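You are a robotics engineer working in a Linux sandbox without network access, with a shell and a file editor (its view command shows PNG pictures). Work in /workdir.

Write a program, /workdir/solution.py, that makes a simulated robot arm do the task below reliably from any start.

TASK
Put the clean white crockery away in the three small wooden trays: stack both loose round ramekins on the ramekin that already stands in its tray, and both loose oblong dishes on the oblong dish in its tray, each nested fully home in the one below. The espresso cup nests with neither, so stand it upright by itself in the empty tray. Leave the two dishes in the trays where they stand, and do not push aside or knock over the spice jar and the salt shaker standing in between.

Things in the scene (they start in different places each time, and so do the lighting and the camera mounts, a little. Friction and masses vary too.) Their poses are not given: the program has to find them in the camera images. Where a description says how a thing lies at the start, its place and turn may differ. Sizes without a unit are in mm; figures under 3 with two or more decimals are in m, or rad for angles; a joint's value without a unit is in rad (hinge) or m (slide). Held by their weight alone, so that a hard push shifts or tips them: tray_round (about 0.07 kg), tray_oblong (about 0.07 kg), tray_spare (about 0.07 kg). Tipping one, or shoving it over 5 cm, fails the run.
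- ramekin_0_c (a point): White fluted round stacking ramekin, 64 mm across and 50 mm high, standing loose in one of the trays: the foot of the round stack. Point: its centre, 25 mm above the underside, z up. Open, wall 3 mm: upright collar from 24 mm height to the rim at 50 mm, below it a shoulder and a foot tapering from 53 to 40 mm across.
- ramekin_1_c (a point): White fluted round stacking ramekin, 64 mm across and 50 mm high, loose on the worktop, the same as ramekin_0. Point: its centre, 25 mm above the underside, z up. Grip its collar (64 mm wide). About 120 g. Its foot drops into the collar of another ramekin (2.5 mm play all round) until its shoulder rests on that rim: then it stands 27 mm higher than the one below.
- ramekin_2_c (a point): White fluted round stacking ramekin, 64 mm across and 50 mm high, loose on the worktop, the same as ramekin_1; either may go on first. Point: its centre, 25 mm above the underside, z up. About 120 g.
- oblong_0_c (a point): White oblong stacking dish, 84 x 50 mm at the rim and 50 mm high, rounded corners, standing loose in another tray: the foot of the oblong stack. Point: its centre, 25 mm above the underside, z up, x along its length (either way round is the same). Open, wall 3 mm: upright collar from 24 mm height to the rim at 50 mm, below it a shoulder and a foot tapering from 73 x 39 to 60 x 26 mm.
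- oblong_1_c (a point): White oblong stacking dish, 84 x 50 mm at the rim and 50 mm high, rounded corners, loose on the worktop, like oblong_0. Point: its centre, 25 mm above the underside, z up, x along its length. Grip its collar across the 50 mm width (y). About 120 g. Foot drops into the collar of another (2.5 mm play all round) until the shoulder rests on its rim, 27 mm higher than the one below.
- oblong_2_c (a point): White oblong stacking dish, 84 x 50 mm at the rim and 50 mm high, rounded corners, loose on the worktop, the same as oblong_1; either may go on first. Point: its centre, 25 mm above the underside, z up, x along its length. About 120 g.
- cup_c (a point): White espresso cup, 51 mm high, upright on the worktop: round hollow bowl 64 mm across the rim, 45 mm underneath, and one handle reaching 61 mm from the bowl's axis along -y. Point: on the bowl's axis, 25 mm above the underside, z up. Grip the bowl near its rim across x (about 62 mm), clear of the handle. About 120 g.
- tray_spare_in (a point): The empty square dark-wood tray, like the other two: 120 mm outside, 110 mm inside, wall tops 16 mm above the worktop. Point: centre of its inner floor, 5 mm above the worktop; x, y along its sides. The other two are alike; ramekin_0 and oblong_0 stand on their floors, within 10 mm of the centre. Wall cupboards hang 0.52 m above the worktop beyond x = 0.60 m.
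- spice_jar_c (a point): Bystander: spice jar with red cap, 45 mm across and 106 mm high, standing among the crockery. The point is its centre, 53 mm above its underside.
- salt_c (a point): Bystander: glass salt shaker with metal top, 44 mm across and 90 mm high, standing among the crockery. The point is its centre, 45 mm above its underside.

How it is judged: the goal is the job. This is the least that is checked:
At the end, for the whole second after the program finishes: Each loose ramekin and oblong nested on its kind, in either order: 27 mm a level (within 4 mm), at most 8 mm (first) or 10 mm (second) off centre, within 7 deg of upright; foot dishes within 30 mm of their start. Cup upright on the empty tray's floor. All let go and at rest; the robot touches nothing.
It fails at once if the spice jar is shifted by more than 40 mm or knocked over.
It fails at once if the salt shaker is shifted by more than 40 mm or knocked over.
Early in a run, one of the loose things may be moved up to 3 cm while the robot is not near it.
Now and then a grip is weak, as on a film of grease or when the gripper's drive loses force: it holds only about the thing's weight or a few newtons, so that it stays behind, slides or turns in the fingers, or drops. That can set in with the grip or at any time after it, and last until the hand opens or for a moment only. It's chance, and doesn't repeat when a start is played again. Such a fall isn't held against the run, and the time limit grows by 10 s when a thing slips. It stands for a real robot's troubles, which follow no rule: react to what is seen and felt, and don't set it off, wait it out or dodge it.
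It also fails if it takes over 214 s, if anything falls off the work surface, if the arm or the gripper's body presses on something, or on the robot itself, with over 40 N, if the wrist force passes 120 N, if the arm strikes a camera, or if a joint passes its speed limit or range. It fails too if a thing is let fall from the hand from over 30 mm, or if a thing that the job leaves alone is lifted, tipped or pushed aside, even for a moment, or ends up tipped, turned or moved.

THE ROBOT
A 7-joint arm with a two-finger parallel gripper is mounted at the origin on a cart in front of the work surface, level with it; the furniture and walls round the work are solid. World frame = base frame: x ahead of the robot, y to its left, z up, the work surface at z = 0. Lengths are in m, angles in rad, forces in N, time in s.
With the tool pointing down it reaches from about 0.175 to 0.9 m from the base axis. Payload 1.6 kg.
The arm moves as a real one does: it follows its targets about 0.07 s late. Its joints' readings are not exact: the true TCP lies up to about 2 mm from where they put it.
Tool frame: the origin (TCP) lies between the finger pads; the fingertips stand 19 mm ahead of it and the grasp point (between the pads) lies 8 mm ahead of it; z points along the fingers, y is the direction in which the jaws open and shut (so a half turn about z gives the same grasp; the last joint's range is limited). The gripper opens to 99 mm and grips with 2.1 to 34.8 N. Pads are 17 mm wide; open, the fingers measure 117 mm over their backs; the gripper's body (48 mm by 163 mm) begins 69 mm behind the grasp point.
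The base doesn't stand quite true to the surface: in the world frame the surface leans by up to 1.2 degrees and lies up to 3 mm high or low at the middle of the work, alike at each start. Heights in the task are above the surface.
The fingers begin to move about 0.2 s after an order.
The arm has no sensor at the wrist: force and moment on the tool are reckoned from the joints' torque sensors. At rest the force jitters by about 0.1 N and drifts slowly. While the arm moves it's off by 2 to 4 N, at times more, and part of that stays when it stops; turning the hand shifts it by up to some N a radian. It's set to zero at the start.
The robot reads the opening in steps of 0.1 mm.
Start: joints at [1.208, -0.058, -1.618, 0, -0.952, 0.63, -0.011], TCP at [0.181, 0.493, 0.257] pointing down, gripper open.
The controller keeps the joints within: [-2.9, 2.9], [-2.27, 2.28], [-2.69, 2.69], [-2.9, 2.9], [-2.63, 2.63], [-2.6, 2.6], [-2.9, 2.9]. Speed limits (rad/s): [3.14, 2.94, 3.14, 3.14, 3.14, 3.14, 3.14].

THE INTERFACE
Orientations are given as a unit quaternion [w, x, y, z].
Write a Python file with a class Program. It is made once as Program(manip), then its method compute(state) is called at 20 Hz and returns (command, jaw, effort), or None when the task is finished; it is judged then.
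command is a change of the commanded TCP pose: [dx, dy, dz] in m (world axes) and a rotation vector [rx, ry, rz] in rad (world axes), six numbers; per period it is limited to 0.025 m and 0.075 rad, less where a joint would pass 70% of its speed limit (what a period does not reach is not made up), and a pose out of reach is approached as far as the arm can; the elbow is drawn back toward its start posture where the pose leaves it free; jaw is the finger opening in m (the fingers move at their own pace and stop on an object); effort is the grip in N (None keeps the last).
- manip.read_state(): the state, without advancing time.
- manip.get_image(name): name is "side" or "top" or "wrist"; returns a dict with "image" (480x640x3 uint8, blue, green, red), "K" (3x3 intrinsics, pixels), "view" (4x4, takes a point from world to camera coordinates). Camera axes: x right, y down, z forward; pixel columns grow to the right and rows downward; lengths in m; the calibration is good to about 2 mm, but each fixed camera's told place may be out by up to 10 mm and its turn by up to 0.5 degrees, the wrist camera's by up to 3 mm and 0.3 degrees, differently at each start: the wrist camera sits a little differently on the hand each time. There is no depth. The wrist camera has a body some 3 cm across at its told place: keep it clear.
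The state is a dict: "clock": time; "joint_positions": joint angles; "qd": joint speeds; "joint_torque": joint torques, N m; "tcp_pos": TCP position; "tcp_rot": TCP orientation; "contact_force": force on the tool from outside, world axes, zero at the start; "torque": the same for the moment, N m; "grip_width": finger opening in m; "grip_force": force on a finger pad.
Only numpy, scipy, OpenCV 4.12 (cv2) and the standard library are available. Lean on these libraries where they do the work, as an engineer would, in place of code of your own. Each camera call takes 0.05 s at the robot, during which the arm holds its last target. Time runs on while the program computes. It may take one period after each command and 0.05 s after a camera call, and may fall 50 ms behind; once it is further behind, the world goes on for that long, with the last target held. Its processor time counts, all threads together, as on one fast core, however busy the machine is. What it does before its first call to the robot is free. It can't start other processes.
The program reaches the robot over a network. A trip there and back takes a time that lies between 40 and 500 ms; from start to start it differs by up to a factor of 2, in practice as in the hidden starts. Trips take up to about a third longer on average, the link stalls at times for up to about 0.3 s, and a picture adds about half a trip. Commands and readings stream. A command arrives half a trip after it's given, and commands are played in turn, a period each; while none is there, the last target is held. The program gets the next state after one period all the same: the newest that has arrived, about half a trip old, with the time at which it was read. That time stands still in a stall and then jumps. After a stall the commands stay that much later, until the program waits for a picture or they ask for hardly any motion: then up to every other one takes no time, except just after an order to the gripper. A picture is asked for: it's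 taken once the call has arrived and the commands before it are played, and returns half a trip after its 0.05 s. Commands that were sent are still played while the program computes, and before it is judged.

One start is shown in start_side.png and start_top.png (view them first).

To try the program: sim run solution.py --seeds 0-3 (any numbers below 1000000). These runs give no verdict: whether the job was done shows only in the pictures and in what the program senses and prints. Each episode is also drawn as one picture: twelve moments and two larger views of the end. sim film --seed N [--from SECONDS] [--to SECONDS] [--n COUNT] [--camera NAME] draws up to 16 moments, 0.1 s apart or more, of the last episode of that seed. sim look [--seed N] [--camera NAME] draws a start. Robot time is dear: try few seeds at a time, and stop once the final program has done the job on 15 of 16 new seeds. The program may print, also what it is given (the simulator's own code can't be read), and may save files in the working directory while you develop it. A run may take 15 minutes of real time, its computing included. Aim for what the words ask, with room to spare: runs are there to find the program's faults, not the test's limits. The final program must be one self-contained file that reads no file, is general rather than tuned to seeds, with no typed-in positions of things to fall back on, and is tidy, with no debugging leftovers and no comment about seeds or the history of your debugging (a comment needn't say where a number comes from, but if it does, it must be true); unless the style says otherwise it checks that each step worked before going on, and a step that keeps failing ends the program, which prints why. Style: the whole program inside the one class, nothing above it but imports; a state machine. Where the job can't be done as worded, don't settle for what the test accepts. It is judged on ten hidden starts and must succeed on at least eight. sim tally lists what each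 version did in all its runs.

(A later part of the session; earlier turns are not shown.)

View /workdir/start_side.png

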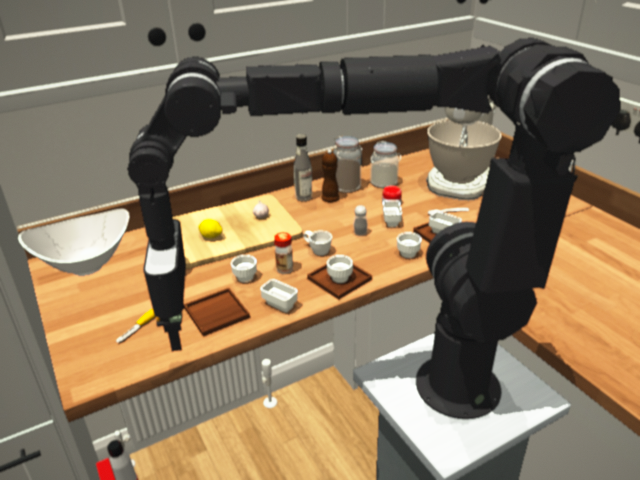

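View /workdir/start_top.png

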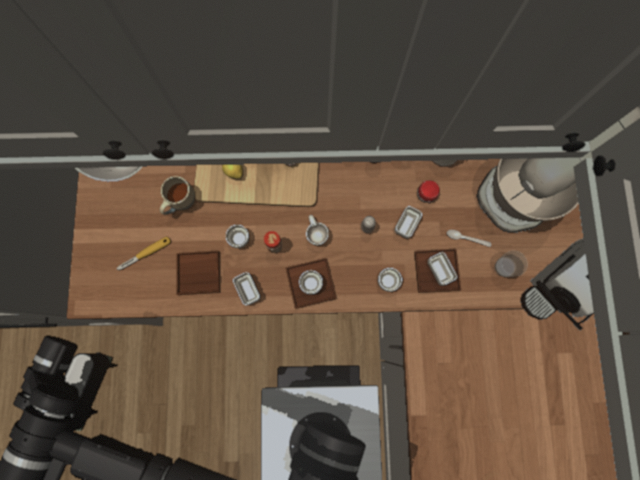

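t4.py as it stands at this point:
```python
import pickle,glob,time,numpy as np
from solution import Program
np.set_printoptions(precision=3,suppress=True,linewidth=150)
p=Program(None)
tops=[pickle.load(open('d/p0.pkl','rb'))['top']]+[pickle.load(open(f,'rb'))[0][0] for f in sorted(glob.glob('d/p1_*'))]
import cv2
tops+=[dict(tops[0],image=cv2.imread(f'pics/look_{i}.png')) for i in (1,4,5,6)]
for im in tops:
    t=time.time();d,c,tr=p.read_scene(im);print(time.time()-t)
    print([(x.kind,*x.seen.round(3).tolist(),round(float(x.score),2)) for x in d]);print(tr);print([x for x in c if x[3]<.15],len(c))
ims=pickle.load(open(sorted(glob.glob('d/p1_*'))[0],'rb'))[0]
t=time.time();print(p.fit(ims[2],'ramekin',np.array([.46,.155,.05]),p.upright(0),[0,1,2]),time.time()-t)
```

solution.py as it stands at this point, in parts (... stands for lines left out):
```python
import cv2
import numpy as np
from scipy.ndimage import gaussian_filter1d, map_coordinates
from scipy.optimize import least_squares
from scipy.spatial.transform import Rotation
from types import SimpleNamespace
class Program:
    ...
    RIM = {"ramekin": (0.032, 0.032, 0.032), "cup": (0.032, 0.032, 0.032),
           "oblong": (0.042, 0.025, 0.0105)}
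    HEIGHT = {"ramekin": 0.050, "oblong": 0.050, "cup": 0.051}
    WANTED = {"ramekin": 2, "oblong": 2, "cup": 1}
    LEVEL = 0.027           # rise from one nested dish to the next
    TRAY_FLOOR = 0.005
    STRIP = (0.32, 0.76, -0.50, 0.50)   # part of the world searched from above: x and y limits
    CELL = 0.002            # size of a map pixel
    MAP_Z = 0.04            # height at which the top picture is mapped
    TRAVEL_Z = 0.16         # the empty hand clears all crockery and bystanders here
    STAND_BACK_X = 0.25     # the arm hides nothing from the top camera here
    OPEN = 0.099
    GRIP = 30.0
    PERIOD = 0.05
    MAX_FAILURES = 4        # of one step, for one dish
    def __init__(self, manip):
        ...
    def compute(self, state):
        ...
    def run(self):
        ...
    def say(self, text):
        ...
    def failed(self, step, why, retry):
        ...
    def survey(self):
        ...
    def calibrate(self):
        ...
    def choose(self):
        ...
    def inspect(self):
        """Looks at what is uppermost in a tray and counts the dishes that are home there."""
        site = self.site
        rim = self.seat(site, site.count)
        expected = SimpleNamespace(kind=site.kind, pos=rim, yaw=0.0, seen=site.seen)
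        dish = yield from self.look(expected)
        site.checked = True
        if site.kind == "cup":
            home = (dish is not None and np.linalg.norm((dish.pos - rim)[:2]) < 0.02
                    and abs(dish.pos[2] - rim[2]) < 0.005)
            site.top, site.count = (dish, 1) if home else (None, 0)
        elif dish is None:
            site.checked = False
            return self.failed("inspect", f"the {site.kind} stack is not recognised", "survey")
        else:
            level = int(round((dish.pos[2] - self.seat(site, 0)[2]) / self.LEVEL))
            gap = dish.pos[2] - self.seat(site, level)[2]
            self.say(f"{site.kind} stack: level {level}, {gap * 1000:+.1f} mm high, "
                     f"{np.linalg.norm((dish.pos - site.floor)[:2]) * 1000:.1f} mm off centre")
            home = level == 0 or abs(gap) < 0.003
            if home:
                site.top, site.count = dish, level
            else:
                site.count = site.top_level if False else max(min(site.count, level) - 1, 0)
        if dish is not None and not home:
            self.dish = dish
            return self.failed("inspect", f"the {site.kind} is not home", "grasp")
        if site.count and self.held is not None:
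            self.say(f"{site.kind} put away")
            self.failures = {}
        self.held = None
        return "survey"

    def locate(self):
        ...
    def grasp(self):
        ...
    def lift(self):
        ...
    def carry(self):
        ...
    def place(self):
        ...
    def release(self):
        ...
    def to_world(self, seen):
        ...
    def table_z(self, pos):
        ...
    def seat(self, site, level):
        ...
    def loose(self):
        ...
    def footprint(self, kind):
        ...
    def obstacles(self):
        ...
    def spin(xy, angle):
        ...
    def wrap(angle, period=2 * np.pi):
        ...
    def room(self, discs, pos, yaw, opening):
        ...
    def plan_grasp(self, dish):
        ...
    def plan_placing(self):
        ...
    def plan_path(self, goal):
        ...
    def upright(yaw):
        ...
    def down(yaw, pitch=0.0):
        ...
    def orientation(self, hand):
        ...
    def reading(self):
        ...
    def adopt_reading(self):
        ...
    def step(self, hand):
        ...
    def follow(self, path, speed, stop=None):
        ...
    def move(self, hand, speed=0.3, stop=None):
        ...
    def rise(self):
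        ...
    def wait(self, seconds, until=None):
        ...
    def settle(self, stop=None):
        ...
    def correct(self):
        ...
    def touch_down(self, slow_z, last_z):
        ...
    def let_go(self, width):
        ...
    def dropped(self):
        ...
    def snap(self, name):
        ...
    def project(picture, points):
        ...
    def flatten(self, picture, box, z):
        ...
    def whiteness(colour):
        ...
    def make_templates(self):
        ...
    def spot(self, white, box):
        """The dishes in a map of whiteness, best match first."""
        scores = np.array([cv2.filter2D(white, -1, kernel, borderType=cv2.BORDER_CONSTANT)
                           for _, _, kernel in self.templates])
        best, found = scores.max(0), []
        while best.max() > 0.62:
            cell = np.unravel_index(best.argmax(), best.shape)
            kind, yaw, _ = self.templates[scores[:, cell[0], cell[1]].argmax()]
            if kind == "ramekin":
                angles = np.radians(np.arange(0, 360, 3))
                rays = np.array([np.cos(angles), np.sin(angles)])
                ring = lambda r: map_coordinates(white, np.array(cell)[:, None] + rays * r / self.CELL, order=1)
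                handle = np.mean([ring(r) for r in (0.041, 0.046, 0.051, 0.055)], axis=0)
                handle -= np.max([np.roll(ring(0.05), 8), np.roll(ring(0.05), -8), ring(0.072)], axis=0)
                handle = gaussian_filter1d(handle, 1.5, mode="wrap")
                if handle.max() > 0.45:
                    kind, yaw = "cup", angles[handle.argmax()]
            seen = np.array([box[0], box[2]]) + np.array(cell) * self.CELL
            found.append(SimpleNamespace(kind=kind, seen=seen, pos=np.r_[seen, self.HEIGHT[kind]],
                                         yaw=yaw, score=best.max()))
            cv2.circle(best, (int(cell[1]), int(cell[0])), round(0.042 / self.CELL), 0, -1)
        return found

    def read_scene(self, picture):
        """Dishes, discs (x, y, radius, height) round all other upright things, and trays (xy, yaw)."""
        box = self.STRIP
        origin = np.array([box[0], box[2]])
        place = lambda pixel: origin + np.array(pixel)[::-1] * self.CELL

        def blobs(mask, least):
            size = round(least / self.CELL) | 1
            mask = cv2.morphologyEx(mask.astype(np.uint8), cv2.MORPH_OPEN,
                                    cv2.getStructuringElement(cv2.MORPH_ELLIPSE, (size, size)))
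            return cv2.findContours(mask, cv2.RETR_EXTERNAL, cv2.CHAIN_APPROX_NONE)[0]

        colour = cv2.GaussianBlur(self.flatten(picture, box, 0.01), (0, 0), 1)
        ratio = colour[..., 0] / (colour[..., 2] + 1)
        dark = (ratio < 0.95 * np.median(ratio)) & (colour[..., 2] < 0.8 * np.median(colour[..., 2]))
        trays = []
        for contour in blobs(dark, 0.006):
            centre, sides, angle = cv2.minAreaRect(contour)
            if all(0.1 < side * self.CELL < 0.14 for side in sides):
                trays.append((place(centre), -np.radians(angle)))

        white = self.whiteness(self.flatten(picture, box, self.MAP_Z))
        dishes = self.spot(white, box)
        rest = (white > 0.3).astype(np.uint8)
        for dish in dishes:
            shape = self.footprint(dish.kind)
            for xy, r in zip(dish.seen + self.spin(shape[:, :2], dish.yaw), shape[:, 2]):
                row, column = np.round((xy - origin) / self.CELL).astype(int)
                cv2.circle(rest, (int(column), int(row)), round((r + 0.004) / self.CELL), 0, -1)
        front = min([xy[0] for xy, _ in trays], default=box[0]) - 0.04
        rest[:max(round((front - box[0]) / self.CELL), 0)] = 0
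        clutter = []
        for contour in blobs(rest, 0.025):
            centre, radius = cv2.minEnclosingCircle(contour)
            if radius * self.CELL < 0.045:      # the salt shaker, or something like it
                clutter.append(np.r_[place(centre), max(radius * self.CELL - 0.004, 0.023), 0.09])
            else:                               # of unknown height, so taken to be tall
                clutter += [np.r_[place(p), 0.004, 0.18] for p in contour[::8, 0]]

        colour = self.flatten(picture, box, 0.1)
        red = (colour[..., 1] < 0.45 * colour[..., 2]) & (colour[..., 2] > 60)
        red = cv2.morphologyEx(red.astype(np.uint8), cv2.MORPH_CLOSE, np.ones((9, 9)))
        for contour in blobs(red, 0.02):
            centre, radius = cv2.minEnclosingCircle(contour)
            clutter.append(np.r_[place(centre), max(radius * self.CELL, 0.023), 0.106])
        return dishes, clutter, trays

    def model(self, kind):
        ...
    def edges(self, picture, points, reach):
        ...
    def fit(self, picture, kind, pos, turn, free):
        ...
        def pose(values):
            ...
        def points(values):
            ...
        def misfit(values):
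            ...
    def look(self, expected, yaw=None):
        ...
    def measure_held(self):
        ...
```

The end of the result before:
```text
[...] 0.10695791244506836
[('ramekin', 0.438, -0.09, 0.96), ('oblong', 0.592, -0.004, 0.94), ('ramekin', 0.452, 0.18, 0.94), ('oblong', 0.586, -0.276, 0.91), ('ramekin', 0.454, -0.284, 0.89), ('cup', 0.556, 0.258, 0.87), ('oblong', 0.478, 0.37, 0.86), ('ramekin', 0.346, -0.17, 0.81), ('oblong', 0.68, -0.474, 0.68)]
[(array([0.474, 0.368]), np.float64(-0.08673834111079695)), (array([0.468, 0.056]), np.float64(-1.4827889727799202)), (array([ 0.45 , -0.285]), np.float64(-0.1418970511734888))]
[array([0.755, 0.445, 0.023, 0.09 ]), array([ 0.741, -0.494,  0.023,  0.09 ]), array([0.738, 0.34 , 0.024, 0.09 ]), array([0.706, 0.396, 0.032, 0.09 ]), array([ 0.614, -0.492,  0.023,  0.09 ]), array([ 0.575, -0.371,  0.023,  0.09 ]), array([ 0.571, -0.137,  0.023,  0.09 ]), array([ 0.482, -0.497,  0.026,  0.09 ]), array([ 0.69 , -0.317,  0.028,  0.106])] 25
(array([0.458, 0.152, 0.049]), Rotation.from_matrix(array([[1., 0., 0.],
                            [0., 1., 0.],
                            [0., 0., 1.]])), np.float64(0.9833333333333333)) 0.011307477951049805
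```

```bash
cd /workdir; python3 - <<'E'
s=open('solution.py').read()
s=s.replace('''            size = round(least / self.CELL) | 1
            mask = cv2.morphologyEx(mask.astype(np.uint8), cv2.MORPH_OPEN,
''','''            """Outlines of the mask's parts, holes filled, that are at least so wide."""
            mask, size = mask.astype(np.uint8), round(least / self.CELL) | 1
            outlines = cv2.findContours(mask, cv2.RETR_EXTERNAL, cv2.CHAIN_APPROX_NONE)[0]
            mask = cv2.morphologyEx(cv2.drawContours(mask, outlines, -1, 1, -1), cv2.MORPH_OPEN,
''')
s=s.replace('''        white = self.whiteness(self.flatten(picture, box, self.MAP_Z))
        dishes = self.spot(white, box)
        rest = (white > 0.3).astype(np.uint8)
''','''        colour = self.flatten(picture, box, self.MAP_Z)
        white = self.whiteness(colour)
        rest = (white > 0.3).astype(np.uint8)
        _, labels, stats, _ = cv2.connectedComponentsWithStats(rest)
        dishes = []
        for dish in self.spot(white, box):      # not the dull furniture, nor part of something big
            row, column = np.round((dish.seen - origin) / self.CELL).astype(int)
            patch = colour[max(row - 12, 0):row + 13, max(column - 12, 0):column + 13, 0]
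            bright = np.percentile(patch, 90) > 1.6 * np.median(colour[..., 0])
            if bright and stats[labels[row, column], cv2.CC_STAT_AREA] * self.CELL ** 2 < 0.013:
                dishes.append(dish)
''')
open('solution.py','w').write(s)
E
cat > t5.py <<'E'
exec(open('t4.py').read().split('for im in tops')[0])
o=[]
for im in tops:
    c=p.flatten(im,p.STRIP,.1); r=c[...,1]/(c[...,2]+1)
    o.append(np.hstack([c,cv2.cvtColor(r*255,8),cv2.cvtColor((r<.55).astype(np.float32)*255,8)]))
    c=p.flatten(im,p.STRIP,.04)
    print([round(float(np.percentile(c[max(int((d.seen[0]-.32)/.002)-12,0):int((d.seen[0]-.32)/.002)+13,max(int((d.seen[1]+.5)/.002)-12,0):int((d.seen[1]+.5)/.002)+13,0],90)/np.median(c[...,0])),2) for d in p.spot(p.whiteness(c),p.STRIP)], len(p.read_scene(im)[0]))
cv2.imwrite('m.png',np.vstack(o))
E
python3 t5.py
```

View /workdir/m.png

```text
[2.55, 2.45, 2.73, 2.63, 2.66, 2.55, 2.44] 7
[2.59, 2.64, 2.52, 2.53, 2.51, 2.65, 2.72, 1.46] 7
[2.8, 2.85, 2.89, 2.99, 2.68, 2.62, 2.56] 7
[2.62, 2.56, 2.5, 2.6, 2.51, 2.6, 1.04, 2.6, 2.21] 8
[2.35, 2.35, 2.35, 2.35, 2.35, 2.33, 2.35, 1.81] 8
[2.45, 2.45, 2.45, 2.45, 2.45, 2.45, 2.45, 1.06, 1.94] 8
[2.3, 2.3, 2.32, 2.3, 2.3, 2.32, 2.33, 1.34, 1.83] 8
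[ WARN:0@1.701] global loadsave.cpp:1063 imwrite_ Unsupported depth image for selected encoder is fallbacked to CV_8U.
```

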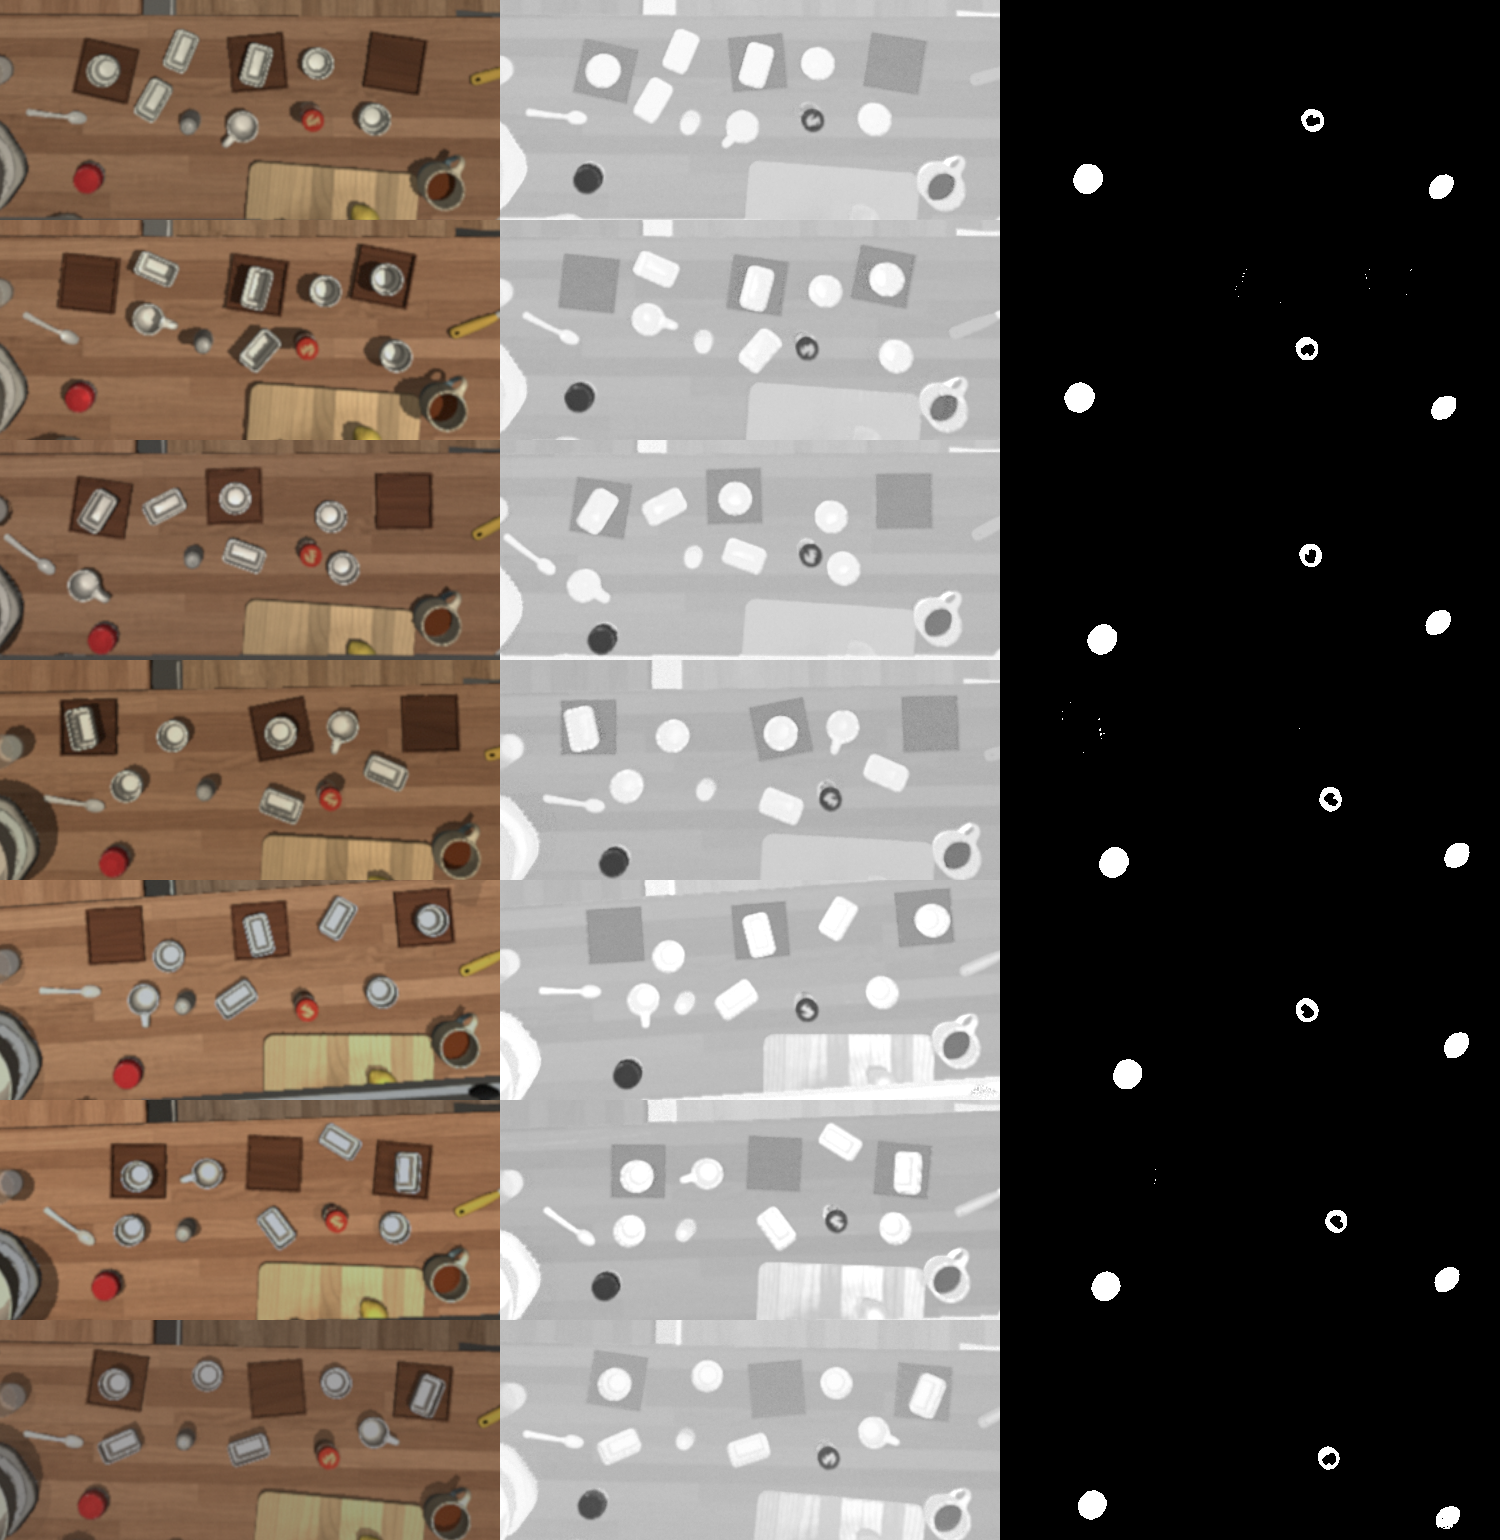

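```bash
cd /workdir; python3 - <<'E'
s=open('solution.py').read()
s=s.replace("cv2.BORDER_CONSTANT","cv2.BORDER_REPLICATE").replace("> 1.6 * np.median","> 1.8 * np.median")
s=s.replace("colour[..., 1] < 0.45 * colour[..., 2]) & (colour[..., 2] > 60)","colour[..., 1] < 0.55 * colour[..., 2]) & (colour[..., 2] > 0.7 * np.median(colour[..., 2]))")
s=s.replace("site.count = site.top_level if False else max","site.count = max")
open('solution.py','w').write(s)
E
cat > t5.py <<'E'
exec(open('t4.py').read().split('for im in tops')[0])
for im in tops:
    c=p.flatten(im,p.STRIP,.04); d,cl,tr=p.read_scene(im)
    w=np.median([c[int((x.seen[0]-.32)/.002),int((x.seen[1]+.5)/.002)] for x in d],0); b=np.percentile(c[185:200,290:380].reshape(-1,3),80,axis=0); wd=np.median(c.reshape(-1,3),0)
    print(len(d),[x.round(3).tolist() for x in cl if x[3]==.106],len(cl),*[(v[0]/v[1:]).round(2) for v in (w,b,wd)])
E
python3 t5.py; cat solution.py devtail.py > dev.py; sim run dev.py --seeds 2
```

```text
7 [[0.691, 0.375, 0.023, 0.106], [0.678, -0.324, 0.03, 0.106], [0.56, 0.125, 0.023, 0.106]] 41 [0.91 0.89] [0.73 0.61] [0.74 0.55]
7 [[0.675, -0.341, 0.03, 0.106], [0.577, 0.114, 0.023, 0.106]] 39 [0.91 0.88] [0.72 0.6 ] [0.73 0.54]
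7 [[0.72, -0.298, 0.028, 0.106], [0.684, 0.375, 0.023, 0.106], [0.55, 0.121, 0.023, 0.106]] 26 [0.94 0.93] [0.74 0.62] [0.75 0.56]
7 [[0.73, -0.276, 0.031, 0.106], [0.599, 0.16, 0.023, 0.106]] 28 [0.88 0.86] [0.7  0.58] [0.72 0.53]
7 [[0.71, -0.247, 0.028, 0.106], [0.648, 0.408, 0.024, 0.106], [0.58, 0.114, 0.023, 0.106]] 108 [1.02 1.05] [0.72 0.68] [0.74 0.55]
7 [[0.694, -0.292, 0.027, 0.106], [0.676, 0.39, 0.023, 0.106], [0.562, 0.172, 0.023, 0.106]] 63 [1.04 1.07] [0.7  0.69] [0.73 0.53]
7 [[0.711, 0.394, 0.025, 0.106], [0.691, -0.318, 0.027, 0.106], [0.596, 0.157, 0.023, 0.106]] 62 [1.01 1.01] [0.74 0.72] [0.75 0.57]
seed 2: ran (93.66 s, 0.27 s of it while the program computed)
  peaks (forces smoothed over 0.04 s; joint_speed as a share of its limit): {'wrist_N': 29.37, 'joint_speed': 0.49}
  printed:
    d/r_1799219314318.pkl
       2.5 s  look ramekin [0.4342 0.2767 0.0549] 0.00 share 1.00 off [-9.8 -7.3  4.9]
       5.1 s  look ramekin [0.4326 0.2796 0.0557] 0.00 share 1.00 off [-1.6  2.9  0.8]
       7.0 s  look oblong [0.4532 0.0107 0.0521] 2.87 share 0.82 off [-10.8  -3.3   2.1]
      10.6 s  look ramekin [0.593  0.2996 0.0518] 0.00 share 1.00 off [-2.6  0.8  1.8]
      12.7 s  hover [-0.2  0.7  0. ] 0.93 room 0.019 yaw -0.15 at [0.593  0.2996 0.0518]
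      16.3 s  held [ 1.2  0.2 -0.8] (was -0.1) pitch 0.5 share 0.62 w 0.0635 f 30.0
      18.3 s  held [-0.1  0.  -1.2] (was -0.1) pitch 2.2 share 0.46 w 0.0635 f 30.0
      21.1 s  touch -0.4
      23.6 s  look ramekin [0.4343 0.2787 0.0826] 0.00 share 1.00 off [-0.3 -0.1 -0.1]
      23.6 s  ramekin stack: level 1, -0.1 mm high, 0.3 mm off centre
      23.6 s  ramekin put away
      26.6 s  look ramekin [0.4596 0.1528 0.049 ] 0.00 share 1.00 off [ 0.5  0.8 -1. ]
      28.5 s  hover [-0.7  0.7  0. ] 0.90 room 0.026 yaw 0.00 at [0.4596 0.1528 0.049 ]
      31.5 s  held [ 0.5  0.  -1.2] (was -0.4) pitch 0.6 share 0.65 w 0.0635 f 30.0
      33.7 s  held [ 0.7  0.4 -1.4] (was -0.4) pitch 0.1 share 0.39 w 0.0635 f 30.0
      36.5 s  touch -0.6
      38.8 s  look ramekin [0.4342 0.2786 0.1097] 0.00 share 1.00 off [-0.1 -0.1  0. ]
      38.8 s  ramekin stack: level 2, +0.0 mm high, 0.5 mm off centre
      38.8 s  ramekin put away
      42.6 s  look cup [ 0.5185 -0.213   0.0474] 1.26 share 0.90 off [ 1.2  2.4 -3.6]
      45.4 s  hover [ 0.3 -0.2  0. ] 0.69 room 0.020 yaw 1.26 at [ 0.5185 -0.213   0.0474]
      48.8 s  held [-1.   0.1 -2.9] (was -0.3) pitch -0.4 share 0.55 w 0.0614 f 30.0
      50.6 s  held [-3.6  1.6  6. ] (was -0.3) pitch 17.6 share 0.47 w 0.0614 f 30.0
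      52.0 s  touch 11.0
      54.9 s  look cup [ 0.4382 -0.3606  0.0517] 1.20 share 0.86 off [-10.6 -16.5   3.4]
      55.9 s  look cup [ 0.4382 -0.3606  0.0515] 1.20 share 0.88 off [ 0.   0.  -0.2]
      55.9 s  cup put away
      59.7 s  look oblong [0.5919 0.0446 0.0484] 2.44 share 0.96 off [ 1.3  0.8 -1.6]
      62.6 s  hover [-0.6  1.3  0. ] 0.85 room 0.016 yaw -0.70 at [0.5919 0.0446 0.0484]
      66.3 s  held [ 4.2 -0.   2.2] (was -0.2) pitch -8.9 share 0.52 w 0.0496 f 30.0
      69.0 s  held [ 2.3 -0.3  1.5] (was -0.2) pitch -7.4 share 0.33 w 0.0496 f 30.0
      71.7 s  touch 0.1
      74.1 s  look oblong [0.4526 0.0107 0.0794] 2.84 share 0.80 off [-0.6 -0.1  0.3]
      74.1 s  oblong stack: level 1, +0.3 mm high, 0.6 mm off centre
      74.1 s  oblong put away
      77.3 s  look oblong [ 0.4145 -0.1975  0.0448] 1.18 share 0.82 off [-0.9 -1.2 -5.2]
      80.2 s  hover [ 0.5 -0.7  0. ] 0.74 room 0.055 yaw 1.18 at [ 0.4145 -0.1975  0.0448]
      83.3 s  held [ 3.2 -0.7  1.8] (was -0.4) pitch -8.0 share 0.47 w 0.0496 f 29.9
      85.8 s  held [ 0.6 -0.1  0.9] (was -0.4) pitch -6.2 share 0.35 w 0.0496 f 29.9
      88.4 s  touch 0.0
      90.8 s  look oblong [0.4532 0.0104 0.1072] 2.82 share 0.90 off [ 0.5 -0.3  1.2]
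      90.8 s  oblong stack: level 2, +1.2 mm high, 0.3 mm off centre
      90.8 s  oblong put away
      92.2 s  done: everything is put away
seed 2 drawn, picture: /workdir/pics/film_4_2.png
1 run
```

View /workdir/pics/film_4_2.png

```bash
cd /workdir; cat > show.py <<'E'
import sys,pickle,cv2,numpy as np,glob
# show.py file states [t0 t1]
fn=sys.argv[1] if sys.argv[1]!='last' else sorted(glob.glob('d/r_*'))[-1]
ims,log=pickle.load(open(fn,'rb'))
sts=sys.argv[2].split(','); t0,t1=(float(sys.argv[3]),float(sys.argv[4])) if len(sys.argv)>3 else (0,999)
a=[cv2.putText(i['image'].copy(),f"{i['t']:.1f} {i['state']}",(5,25),0,.8,(0,255,255),2) for i in ims if (i['state'] in sts or sts==['all']) and t0<=i['t']<=t1][:12]
while len(a)%3: a.append(a[0]*0)
cv2.imwrite('m.png',np.vstack([np.hstack(a[j:j+3]) for j in range(0,len(a),3)]))
E
python3 show.py last lift,place
```

View /workdir/m.png

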